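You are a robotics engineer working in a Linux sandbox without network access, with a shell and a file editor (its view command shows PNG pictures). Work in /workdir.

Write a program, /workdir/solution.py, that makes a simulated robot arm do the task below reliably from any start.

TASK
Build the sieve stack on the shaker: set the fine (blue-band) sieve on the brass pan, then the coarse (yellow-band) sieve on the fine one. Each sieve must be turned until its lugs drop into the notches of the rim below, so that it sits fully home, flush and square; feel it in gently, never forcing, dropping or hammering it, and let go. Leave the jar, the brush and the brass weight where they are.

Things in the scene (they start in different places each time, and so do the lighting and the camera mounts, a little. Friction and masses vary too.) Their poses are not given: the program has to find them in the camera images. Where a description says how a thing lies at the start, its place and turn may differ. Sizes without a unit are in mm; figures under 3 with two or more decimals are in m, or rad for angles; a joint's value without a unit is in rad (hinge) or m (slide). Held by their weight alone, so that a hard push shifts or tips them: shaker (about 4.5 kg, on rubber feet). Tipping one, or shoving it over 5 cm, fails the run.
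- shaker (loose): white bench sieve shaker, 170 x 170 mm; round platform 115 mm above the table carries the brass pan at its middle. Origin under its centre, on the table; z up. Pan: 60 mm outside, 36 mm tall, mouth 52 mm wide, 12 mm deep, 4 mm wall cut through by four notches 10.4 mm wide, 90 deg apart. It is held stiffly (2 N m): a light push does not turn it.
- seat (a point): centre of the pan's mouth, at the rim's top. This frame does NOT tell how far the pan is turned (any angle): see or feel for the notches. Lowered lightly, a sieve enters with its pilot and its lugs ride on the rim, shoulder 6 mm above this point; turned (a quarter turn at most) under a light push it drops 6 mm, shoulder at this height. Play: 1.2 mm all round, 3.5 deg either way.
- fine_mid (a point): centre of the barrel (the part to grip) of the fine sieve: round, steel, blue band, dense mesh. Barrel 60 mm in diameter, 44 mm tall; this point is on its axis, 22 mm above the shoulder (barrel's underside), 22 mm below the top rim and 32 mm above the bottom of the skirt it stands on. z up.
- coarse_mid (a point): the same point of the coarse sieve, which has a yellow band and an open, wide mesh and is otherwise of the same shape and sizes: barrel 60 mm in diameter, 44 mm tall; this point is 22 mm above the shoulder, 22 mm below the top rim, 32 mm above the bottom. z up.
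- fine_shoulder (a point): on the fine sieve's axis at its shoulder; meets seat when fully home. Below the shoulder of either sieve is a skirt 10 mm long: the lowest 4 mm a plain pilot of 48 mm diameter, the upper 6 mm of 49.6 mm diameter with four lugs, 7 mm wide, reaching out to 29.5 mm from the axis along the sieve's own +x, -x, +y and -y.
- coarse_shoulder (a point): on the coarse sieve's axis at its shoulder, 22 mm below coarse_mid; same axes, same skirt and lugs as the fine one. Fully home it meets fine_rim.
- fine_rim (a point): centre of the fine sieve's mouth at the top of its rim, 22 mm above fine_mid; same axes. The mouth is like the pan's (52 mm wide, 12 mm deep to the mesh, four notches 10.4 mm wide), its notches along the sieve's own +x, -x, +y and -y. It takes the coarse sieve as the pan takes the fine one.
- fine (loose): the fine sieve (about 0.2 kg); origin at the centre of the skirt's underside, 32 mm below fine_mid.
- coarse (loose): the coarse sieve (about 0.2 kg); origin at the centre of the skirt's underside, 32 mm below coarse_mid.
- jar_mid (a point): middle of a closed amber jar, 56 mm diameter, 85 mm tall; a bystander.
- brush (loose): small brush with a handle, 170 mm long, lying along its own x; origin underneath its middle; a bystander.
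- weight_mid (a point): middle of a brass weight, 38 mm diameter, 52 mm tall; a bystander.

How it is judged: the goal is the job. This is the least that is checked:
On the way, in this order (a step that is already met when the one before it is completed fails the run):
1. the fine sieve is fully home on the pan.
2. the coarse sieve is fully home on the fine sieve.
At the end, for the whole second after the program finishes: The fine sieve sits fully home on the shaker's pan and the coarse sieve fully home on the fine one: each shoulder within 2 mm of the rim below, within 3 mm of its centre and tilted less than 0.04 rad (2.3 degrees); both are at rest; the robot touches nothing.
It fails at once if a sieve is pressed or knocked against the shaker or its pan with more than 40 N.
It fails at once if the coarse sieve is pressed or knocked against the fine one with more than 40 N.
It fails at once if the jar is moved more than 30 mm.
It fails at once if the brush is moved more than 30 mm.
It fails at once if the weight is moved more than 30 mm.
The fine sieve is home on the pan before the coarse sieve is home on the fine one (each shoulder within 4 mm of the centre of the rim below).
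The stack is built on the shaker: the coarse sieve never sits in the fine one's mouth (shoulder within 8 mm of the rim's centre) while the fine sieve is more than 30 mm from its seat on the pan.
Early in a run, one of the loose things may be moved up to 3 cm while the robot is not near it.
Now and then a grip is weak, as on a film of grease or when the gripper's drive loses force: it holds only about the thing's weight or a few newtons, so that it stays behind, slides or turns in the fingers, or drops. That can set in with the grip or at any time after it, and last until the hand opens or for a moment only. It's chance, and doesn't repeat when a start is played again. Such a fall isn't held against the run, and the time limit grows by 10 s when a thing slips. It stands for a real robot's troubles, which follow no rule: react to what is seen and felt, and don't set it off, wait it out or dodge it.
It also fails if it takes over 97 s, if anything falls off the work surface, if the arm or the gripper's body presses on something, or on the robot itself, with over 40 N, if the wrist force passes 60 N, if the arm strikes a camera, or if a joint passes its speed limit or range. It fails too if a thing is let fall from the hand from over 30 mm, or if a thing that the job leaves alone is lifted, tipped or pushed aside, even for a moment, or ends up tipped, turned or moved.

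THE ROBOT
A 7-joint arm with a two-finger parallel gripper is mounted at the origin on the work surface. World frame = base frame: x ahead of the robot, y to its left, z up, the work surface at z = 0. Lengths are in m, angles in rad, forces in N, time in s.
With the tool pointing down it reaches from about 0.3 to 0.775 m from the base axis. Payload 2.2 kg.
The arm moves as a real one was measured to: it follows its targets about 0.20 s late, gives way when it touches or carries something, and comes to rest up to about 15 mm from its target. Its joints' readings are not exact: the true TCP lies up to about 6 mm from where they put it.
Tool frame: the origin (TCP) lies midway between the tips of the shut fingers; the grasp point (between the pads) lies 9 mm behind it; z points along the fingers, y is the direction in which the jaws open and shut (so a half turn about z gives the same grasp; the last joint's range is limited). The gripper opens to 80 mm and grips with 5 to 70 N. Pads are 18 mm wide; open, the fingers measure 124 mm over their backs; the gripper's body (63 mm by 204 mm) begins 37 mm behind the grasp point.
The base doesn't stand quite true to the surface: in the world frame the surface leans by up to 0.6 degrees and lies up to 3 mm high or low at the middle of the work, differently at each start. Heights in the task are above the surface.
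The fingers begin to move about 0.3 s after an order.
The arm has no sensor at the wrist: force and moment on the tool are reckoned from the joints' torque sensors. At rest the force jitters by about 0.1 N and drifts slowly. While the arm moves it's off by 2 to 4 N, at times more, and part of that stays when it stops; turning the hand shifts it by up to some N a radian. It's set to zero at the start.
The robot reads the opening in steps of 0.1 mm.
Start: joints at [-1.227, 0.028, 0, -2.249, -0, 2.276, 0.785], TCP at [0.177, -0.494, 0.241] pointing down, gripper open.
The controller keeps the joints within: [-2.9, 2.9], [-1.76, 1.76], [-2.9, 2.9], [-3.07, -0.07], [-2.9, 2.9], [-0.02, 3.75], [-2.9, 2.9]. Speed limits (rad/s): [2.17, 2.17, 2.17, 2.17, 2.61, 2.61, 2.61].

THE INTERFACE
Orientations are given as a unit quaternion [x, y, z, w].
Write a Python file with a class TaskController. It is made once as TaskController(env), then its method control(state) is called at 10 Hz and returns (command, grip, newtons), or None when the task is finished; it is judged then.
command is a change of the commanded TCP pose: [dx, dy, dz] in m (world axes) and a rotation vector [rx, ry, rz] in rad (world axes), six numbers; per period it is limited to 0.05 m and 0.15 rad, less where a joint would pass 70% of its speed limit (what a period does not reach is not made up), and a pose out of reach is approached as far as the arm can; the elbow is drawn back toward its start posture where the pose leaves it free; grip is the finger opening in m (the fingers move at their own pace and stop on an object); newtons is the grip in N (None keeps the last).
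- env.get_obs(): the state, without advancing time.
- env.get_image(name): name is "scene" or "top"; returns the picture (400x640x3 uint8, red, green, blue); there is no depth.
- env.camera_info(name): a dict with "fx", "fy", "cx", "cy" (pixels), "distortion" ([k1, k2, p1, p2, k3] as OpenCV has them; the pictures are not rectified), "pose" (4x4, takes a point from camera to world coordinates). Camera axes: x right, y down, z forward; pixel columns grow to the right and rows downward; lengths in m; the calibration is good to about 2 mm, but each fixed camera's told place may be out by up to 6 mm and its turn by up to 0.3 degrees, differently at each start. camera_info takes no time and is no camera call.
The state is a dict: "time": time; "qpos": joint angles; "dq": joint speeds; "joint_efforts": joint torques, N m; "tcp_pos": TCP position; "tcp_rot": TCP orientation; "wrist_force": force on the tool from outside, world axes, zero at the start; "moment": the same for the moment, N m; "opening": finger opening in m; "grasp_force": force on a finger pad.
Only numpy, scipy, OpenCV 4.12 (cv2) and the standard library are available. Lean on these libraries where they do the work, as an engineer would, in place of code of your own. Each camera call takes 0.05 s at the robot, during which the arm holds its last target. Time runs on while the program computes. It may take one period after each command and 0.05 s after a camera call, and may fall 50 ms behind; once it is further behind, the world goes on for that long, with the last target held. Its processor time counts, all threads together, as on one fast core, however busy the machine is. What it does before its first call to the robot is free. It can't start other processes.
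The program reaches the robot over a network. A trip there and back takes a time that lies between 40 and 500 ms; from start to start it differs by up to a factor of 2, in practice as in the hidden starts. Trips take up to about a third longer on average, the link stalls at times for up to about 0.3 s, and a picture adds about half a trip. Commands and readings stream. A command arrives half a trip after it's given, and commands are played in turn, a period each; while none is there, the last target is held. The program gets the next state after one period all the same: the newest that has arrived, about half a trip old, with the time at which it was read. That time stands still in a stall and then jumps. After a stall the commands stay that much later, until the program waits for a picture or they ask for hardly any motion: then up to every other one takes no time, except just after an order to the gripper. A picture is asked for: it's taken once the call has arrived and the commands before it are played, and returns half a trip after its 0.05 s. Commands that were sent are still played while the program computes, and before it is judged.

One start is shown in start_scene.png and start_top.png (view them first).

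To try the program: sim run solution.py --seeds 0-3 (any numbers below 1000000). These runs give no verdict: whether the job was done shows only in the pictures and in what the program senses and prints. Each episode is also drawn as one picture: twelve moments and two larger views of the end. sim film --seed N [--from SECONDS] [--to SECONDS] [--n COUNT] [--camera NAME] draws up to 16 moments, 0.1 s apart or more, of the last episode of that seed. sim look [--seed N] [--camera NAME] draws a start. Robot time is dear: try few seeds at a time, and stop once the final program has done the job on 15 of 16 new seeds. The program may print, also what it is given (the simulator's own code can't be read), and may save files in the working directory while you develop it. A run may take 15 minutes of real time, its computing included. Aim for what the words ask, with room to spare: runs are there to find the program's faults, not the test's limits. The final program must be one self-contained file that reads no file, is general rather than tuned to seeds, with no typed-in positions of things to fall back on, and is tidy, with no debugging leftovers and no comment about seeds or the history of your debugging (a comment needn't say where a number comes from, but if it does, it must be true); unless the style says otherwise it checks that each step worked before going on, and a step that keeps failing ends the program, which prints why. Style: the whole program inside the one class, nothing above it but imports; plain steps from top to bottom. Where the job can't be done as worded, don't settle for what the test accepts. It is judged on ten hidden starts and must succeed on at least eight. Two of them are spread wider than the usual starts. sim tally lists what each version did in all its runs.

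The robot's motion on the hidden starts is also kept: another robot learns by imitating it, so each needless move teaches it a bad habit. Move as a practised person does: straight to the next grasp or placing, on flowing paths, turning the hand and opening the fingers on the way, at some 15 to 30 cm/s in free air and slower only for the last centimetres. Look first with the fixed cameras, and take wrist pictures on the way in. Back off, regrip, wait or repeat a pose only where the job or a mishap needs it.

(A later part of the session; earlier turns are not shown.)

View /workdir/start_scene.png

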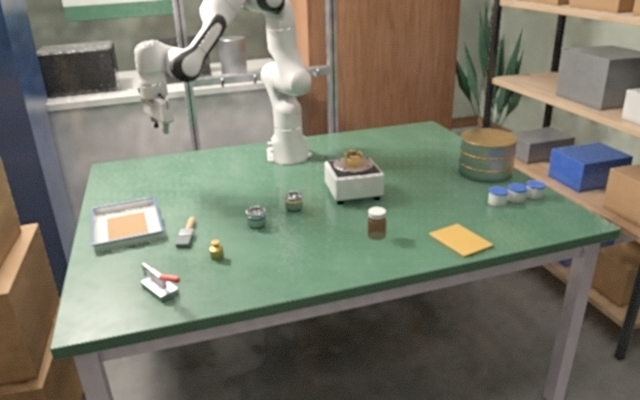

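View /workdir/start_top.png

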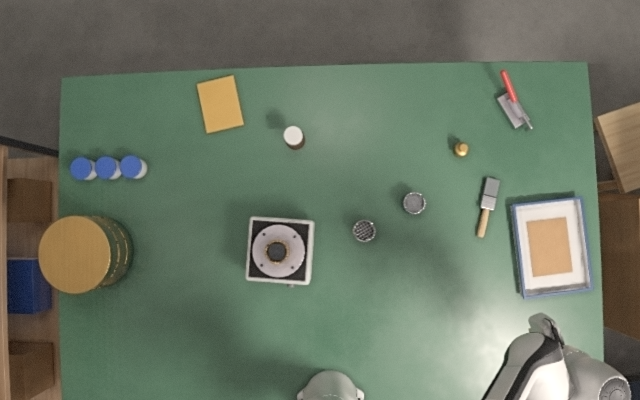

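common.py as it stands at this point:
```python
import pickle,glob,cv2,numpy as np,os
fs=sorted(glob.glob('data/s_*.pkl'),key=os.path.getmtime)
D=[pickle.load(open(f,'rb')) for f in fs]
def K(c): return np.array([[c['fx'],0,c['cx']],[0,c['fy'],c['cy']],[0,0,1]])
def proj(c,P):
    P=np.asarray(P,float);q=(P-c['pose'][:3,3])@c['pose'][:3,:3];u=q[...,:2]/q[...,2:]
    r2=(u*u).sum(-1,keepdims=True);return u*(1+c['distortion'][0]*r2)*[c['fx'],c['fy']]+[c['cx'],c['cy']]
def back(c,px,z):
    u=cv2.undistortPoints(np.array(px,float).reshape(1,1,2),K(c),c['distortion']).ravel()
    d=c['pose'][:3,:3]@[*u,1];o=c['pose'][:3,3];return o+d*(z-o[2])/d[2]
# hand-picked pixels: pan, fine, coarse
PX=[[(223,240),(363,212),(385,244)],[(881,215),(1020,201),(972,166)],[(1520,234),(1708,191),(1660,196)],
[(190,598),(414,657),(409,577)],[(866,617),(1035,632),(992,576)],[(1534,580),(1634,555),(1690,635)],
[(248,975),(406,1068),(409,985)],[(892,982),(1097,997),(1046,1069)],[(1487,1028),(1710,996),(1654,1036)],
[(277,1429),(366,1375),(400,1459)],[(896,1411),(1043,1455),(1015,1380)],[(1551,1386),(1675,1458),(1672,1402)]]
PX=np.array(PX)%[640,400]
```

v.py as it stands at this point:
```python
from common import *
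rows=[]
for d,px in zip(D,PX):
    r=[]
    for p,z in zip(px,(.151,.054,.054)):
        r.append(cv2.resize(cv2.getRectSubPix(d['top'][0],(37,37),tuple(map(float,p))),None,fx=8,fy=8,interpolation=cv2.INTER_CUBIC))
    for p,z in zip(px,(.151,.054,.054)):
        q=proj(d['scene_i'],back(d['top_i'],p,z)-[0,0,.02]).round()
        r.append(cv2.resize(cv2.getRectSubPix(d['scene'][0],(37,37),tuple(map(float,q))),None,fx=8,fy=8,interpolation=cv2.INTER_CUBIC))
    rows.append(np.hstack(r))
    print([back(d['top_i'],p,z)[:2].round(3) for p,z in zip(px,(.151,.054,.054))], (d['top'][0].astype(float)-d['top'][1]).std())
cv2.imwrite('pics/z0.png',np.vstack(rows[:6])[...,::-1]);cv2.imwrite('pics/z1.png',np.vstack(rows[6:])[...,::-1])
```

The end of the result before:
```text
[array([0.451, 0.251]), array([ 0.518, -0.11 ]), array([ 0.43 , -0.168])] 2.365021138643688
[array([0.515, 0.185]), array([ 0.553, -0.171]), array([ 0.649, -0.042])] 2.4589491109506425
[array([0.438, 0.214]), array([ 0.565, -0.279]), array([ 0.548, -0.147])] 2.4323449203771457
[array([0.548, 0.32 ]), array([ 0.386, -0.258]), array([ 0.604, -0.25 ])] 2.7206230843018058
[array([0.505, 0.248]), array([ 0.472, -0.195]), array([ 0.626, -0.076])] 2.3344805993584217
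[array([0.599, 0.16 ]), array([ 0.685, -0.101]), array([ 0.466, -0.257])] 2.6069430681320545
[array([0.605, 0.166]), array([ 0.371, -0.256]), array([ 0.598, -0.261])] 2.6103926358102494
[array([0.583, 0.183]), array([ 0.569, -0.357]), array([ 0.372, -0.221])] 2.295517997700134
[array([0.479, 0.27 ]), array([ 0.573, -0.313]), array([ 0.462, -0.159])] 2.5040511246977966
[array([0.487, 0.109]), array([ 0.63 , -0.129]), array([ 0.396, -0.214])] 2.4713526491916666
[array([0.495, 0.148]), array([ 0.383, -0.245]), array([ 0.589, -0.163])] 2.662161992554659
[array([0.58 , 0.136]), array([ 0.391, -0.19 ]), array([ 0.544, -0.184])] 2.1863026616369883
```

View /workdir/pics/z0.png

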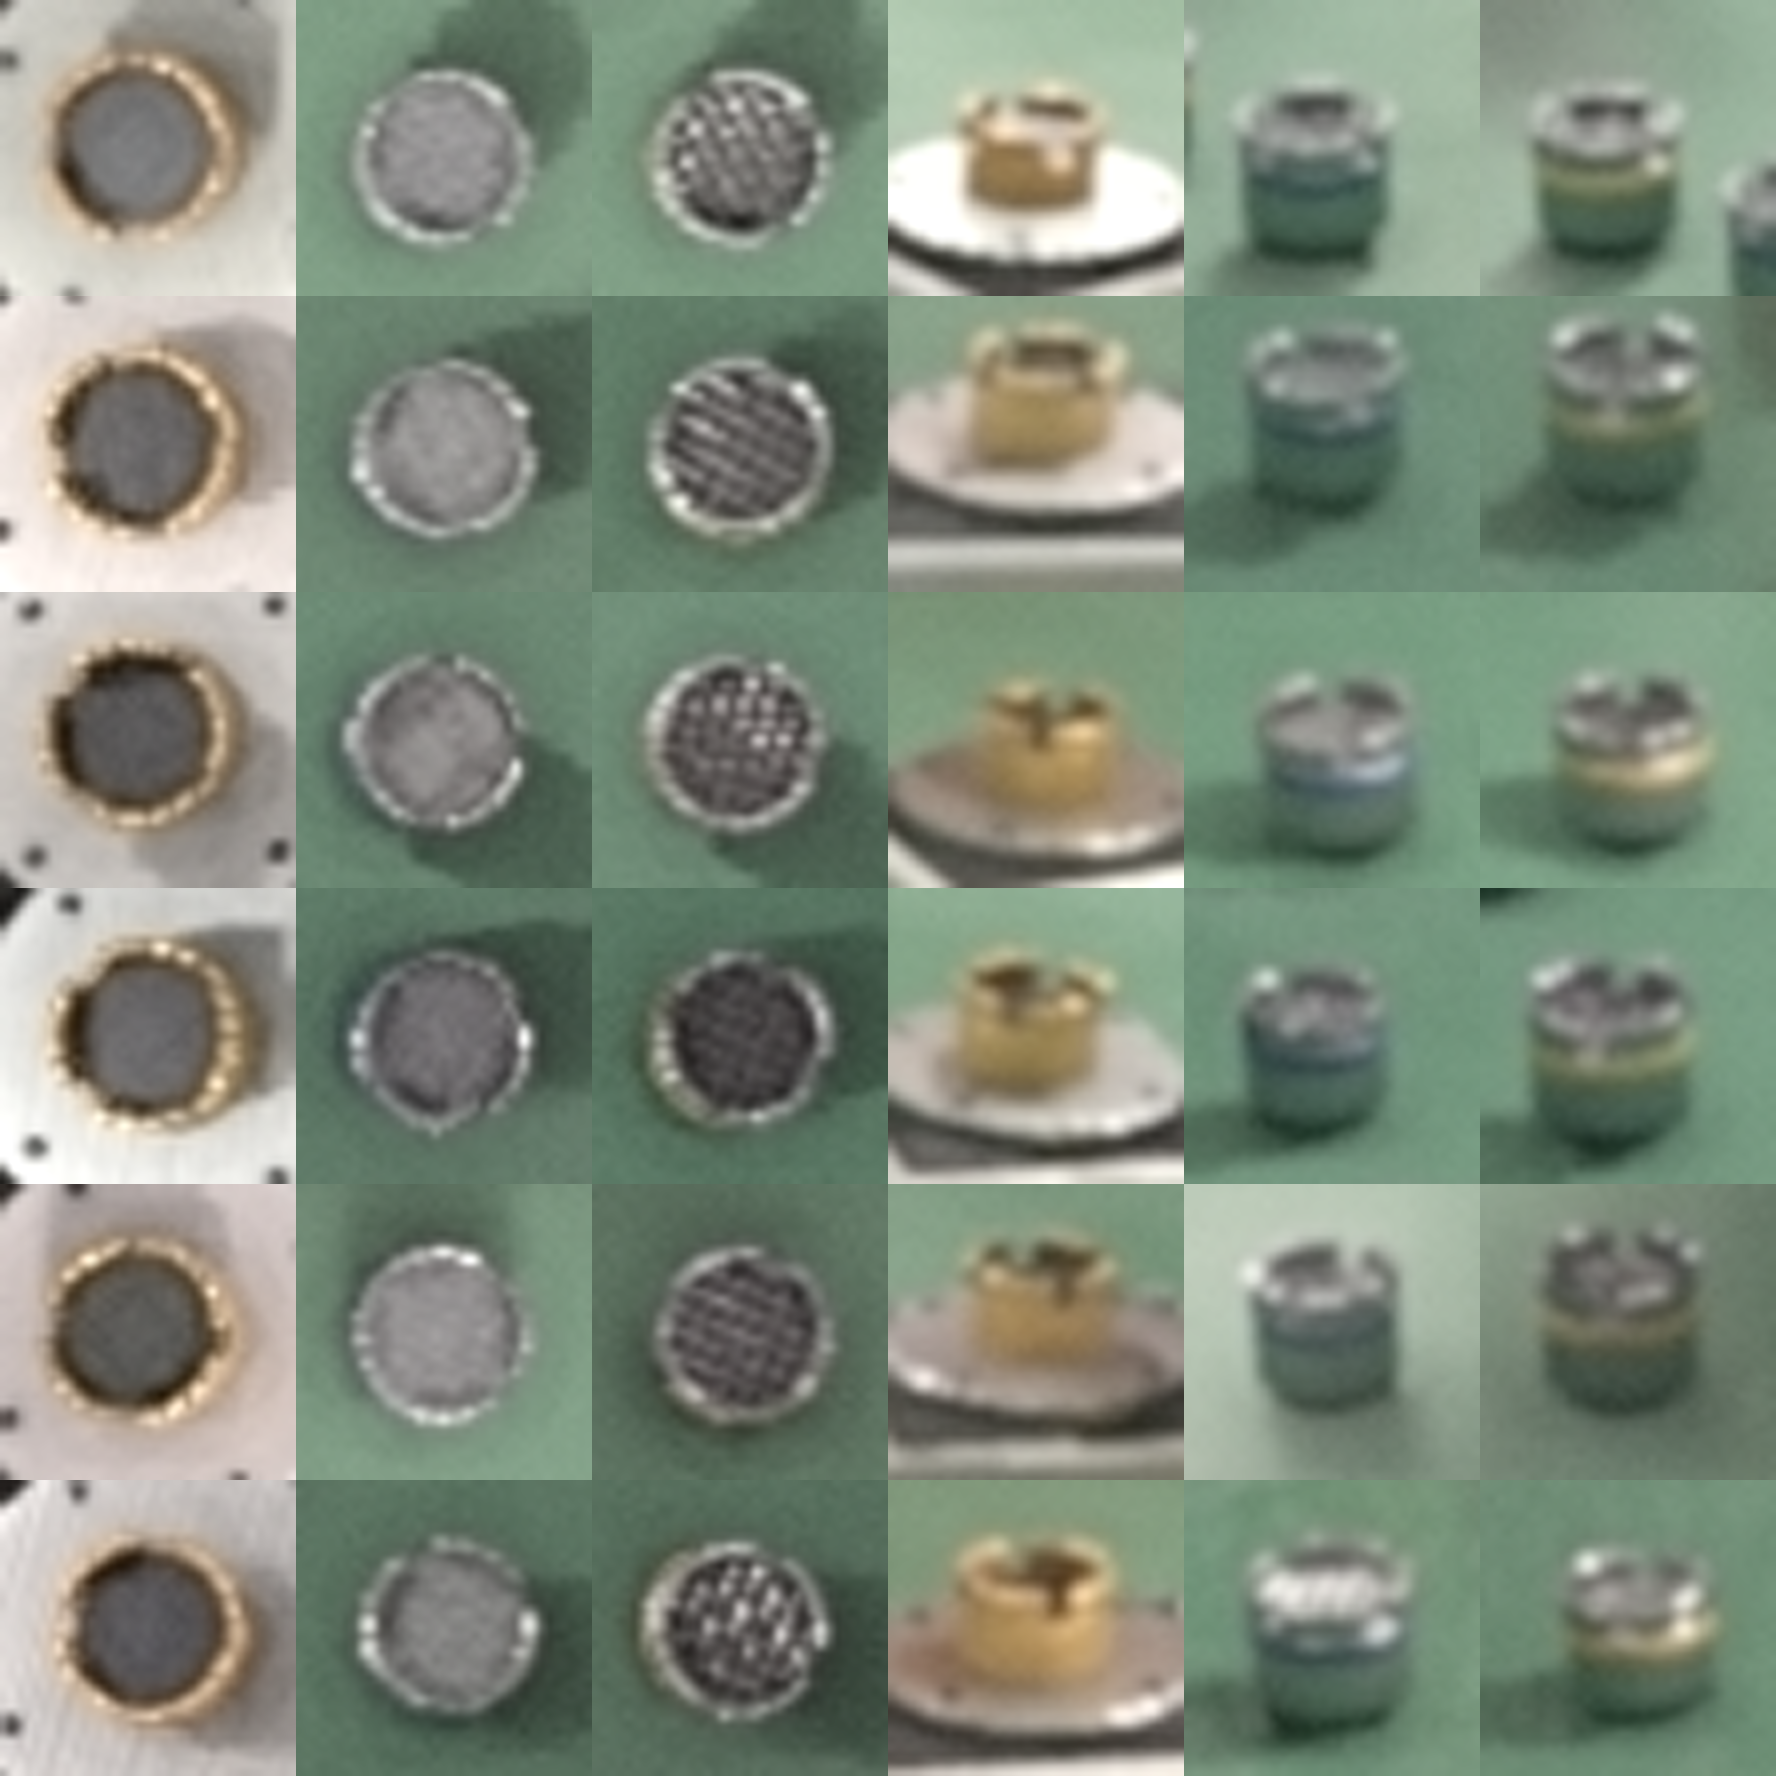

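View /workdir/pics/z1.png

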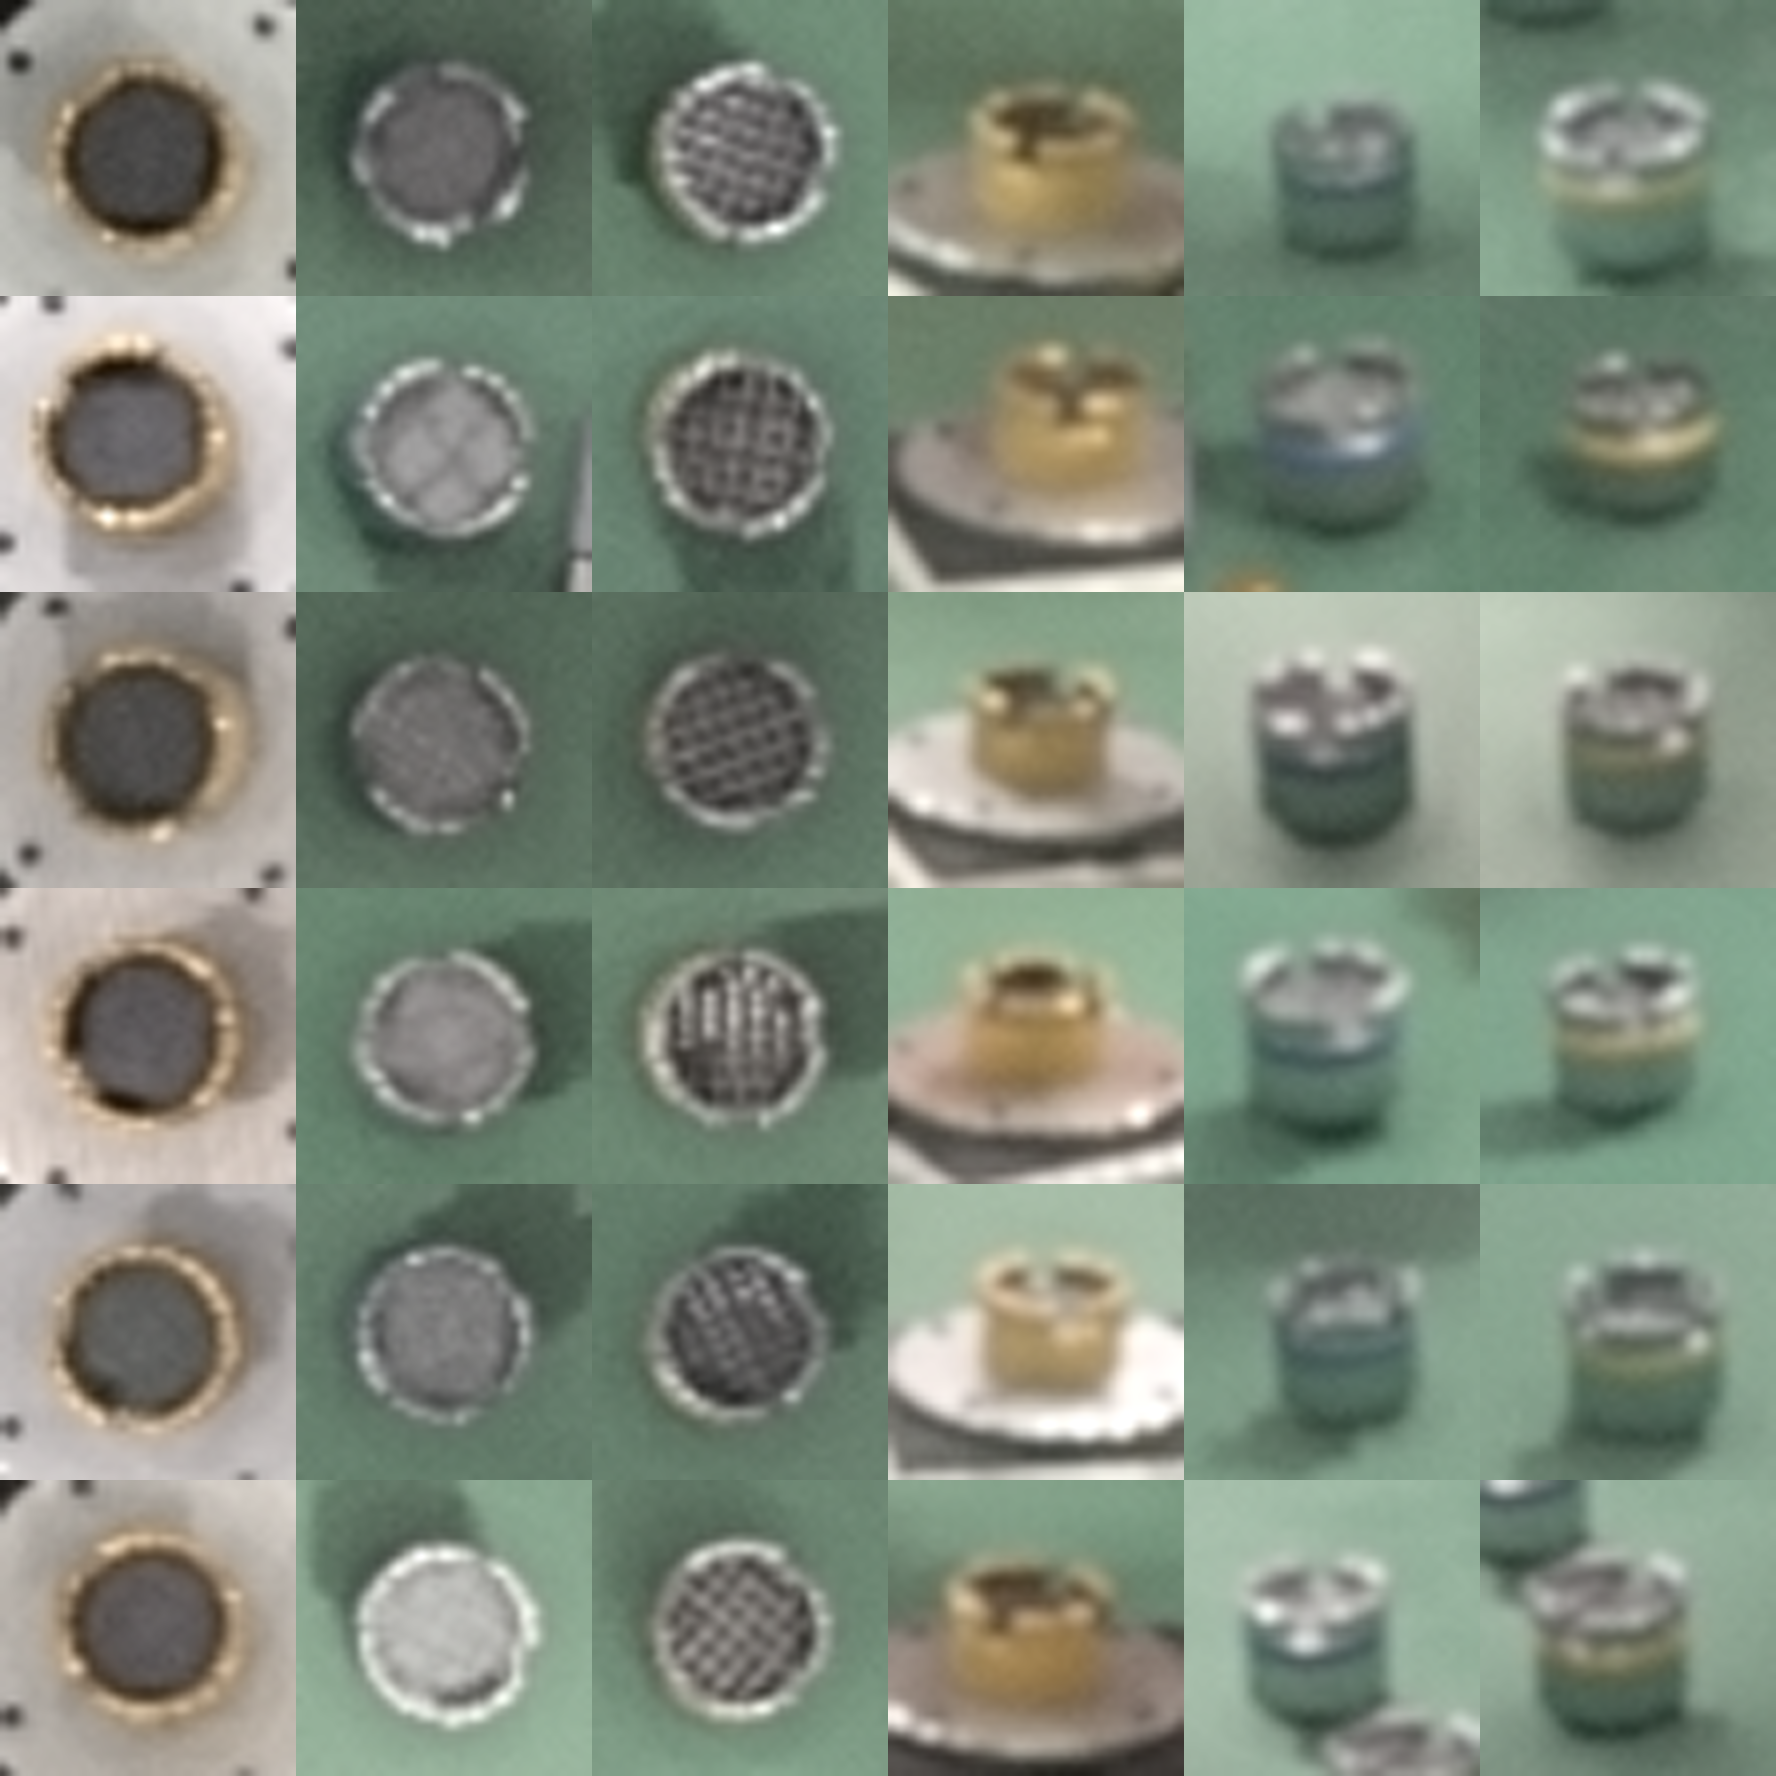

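```bash
cd /workdir; cat > exp1.py <<'E'
import numpy as np, cv2, pickle
from scipy.spatial.transform import Rotation as Ro
class TaskController:
    def __init__(s, env):
        s.env=env; s.g=s.run(); s.log=[]; s.ims=[]; s.grip=.08; s.N=25; s.tag=''
    def control(s, st):
        s.st=st
        if not s.log:
            s.p=st['tcp_pos'].copy(); s.R=Ro.from_quat(st['tcp_rot']); s.yaw=-1.227
        p0,R0=s.p.copy(),s.R
        try: next(s.g)
        except StopIteration:
            pickle.dump((s.log,s.ims),open('data/exp1.pkl','wb')); return None
        s.R=Ro.from_euler('xz',[np.pi,s.yaw])
        s.log.append(dict(st,p=s.p.copy(),R=s.R.as_quat(),tag=s.tag))
        return np.r_[s.p-p0,(s.R*R0.inv()).as_rotvec()],s.grip,s.N
    def go(s,p,yaw,T):
        a=s.p.copy();y=s.yaw;n=int(T*10)
        for i in range(1,n+1):
            u=i/n;u=u*u*(3-2*u);s.p=a+(np.array(p)-a)*u;s.yaw=y+(yaw-y)*u;yield
    def wait(s,T):
        for i in range(int(T*10)): yield
    def servo(s,p,T):
        for i in range(int(T*10)):
            s.p=s.p+.15*(np.array(p)-s.st['tcp_pos']);yield
    def pic(s):
        s.ims.append((s.tag,s.env.get_image('top'),s.env.get_image('scene'),s.env.get_obs()))
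    def run(s):
        Y=-np.pi/2
        s.tag='go';yield from s.go([.518,-.11,.085],Y,2.5); yield from s.wait(1)
        s.tag='servo';yield from s.servo([.518,-.11,.075],1.5); s.pic()
        s.tag='down';yield from s.go(s.p-[0,0,.05],Y,1.2); yield from s.wait(.8); s.pic()
        s.tag='close';s.grip=.0; yield from s.wait(1.5); s.pic()
        s.tag='lift';yield from s.go(s.p+[0,0,.19],Y,1.2); yield from s.wait(.8); s.pic()
        Y=-1.3
        s.tag='go';yield from s.go([.451,.251,.205],Y,2); yield from s.wait(1)
        s.tag='servo';yield from s.servo([.451,.251,.195],1.5); s.pic()
        s.tag='down'
        f0=s.st['wrist_force'][2]
        for i in range(60):
            s.p=s.p-[0,0,.001];yield
            if s.st['wrist_force'][2]-f0>7:break
        s.tag='hold';yield from s.wait(1); s.pic()
        c=s.p.copy()
        for d in ([.015,0,0],[-.015,0,0],[0,0,0],[0,.015,0],[0,-.015,0],[0,0,0]):
            s.tag='slide';yield from s.go(c+d,Y,1.5)
        s.pic()
        s.tag='turn'
        for i in range(60):
            s.yaw+=.028;yield
            if abs(s.st['moment'][2])>1.2:break
        s.tag='hold';yield from s.wait(1); s.pic()
E
sim run exp1.py --seeds 0
cat > pl.py <<'E'
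import pickle,sys,numpy as np,cv2
from scipy.spatial.transform import Rotation as Ro
def plot(log,out,a=0,b=None):
    log=log[a:b]
    g=lambda k:np.array([l[k] for l in log])
    er=(Ro.from_quat(g('tcp_rot'))*Ro.from_quat(g('R')).inv()).as_rotvec()
    P=g('tcp_pos');C=g('p')
    ax=Ro.from_quat(g('tcp_rot')).as_matrix()
    panels=[('x',np.c_[P[:,0],C[:,0]]*1e3),('y',np.c_[P[:,1],C[:,1]]*1e3),('z',np.c_[P[:,2],C[:,2]]*1e3),('pos-cmd',np.clip((P-C)*1e3,-25,25)),('rot err deg',np.clip(np.degrees(er),-8,8)),('F',g('wrist_force')),('M',g('moment')),('open,gf',np.c_[g('opening')*1e3,g('grasp_force')])]
    W,H=1600,190;ims=[]
    for n,v in panels:
        im=np.full((H,W,3),255,np.uint8);lo,hi=v.min(),v.max()+1e-6
        X=70+np.arange(len(v))*(W-80)/len(v)
        for t in np.linspace(lo,hi,5):
            y=int(H-12-(t-lo)/(hi-lo)*(H-24));cv2.line(im,(70,y),(W,y),(225,)*3);cv2.putText(im,'%.2f'%t,(2,y+4),0,.42,(0,0,0))
        for i in range(len(v)):
            if i==0 or log[i]['tag']!=log[i-1]['tag']:
                cv2.line(im,(int(X[i]),0),(int(X[i]),H),(190,)*3)
                if n=='x':cv2.putText(im,'%s %d'%(log[i]['tag'],i+a),(int(X[i]),30+(i*13)%140),0,.42,(0,0,0))
        for k in range(v.shape[1]):
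            cv2.polylines(im,[np.c_[X,H-12-(v[:,k]-lo)/(hi-lo)*(H-24)].astype(np.int32)],False,[(0,0,255),(0,160,0),(255,0,0)][k],1,cv2.LINE_AA)
        cv2.putText(im,n,(80,14),0,.5,(0,0,0));cv2.line(im,(0,H-1),(W,H-1),(0,0,0));ims.append(im)
    cv2.imwrite(out,np.vstack(ims))
if __name__=='__main__':
    plot(pickle.load(open(sys.argv[1],'rb'))[0],'pics/plot.png',*map(int,sys.argv[2:]))
E
python3 pl.py data/exp1.pkl
cat > v.py <<'E'
from common import *
log,ims=pickle.load(open('data/exp1.pkl','rb'));d=D[0]
R=[]
for tag,t,s,o in ims:
    R.append(np.vstack([cv2.resize(cv2.getRectSubPix(im,(71,71),tuple(proj(c,o['tcp_pos']).round())),None,fx=6,fy=6,interpolation=cv2.INTER_CUBIC) for im,c in((t,d['top_i']),(s,d['scene_i']))]))
    print(tag,o['time'],o['tcp_pos'])
cv2.imwrite('pics/z0.png',np.vstack([np.hstack(R[:4]),np.hstack(R[4:8])])[...,::-1])
E
python3 v.py
```

View /workdir/pics/plot.png

View /workdir/pics/z0.png

```text
seed 0: ran (42.7 s)
  peaks (forces smoothed over 0.04 s; joint_speed as a share of its limit): {'wrist_N': 1.02, 'joint_speed': 0.37}
seed 0 drawn, picture: /workdir/pics/film_13_0.png
1 run
servo 5.375 [ 0.51898568 -0.10980813  0.07394382]
down 7.75 [ 0.51938219 -0.10944045  0.02427597]
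close 9.6583 [ 0.5193967  -0.10944379  0.02418876]
lift 12.0333 [ 0.5264489  -0.11233327  0.20930333]
servo 16.9167 [0.45172261 0.25133805 0.19442448]
hold 24.5 [0.45706104 0.25367359 0.13600165]
slide 33.9 [0.45583024 0.25065788 0.13048251]
hold 41.3583 [0.45322708 0.25556144 0.13073894]
```

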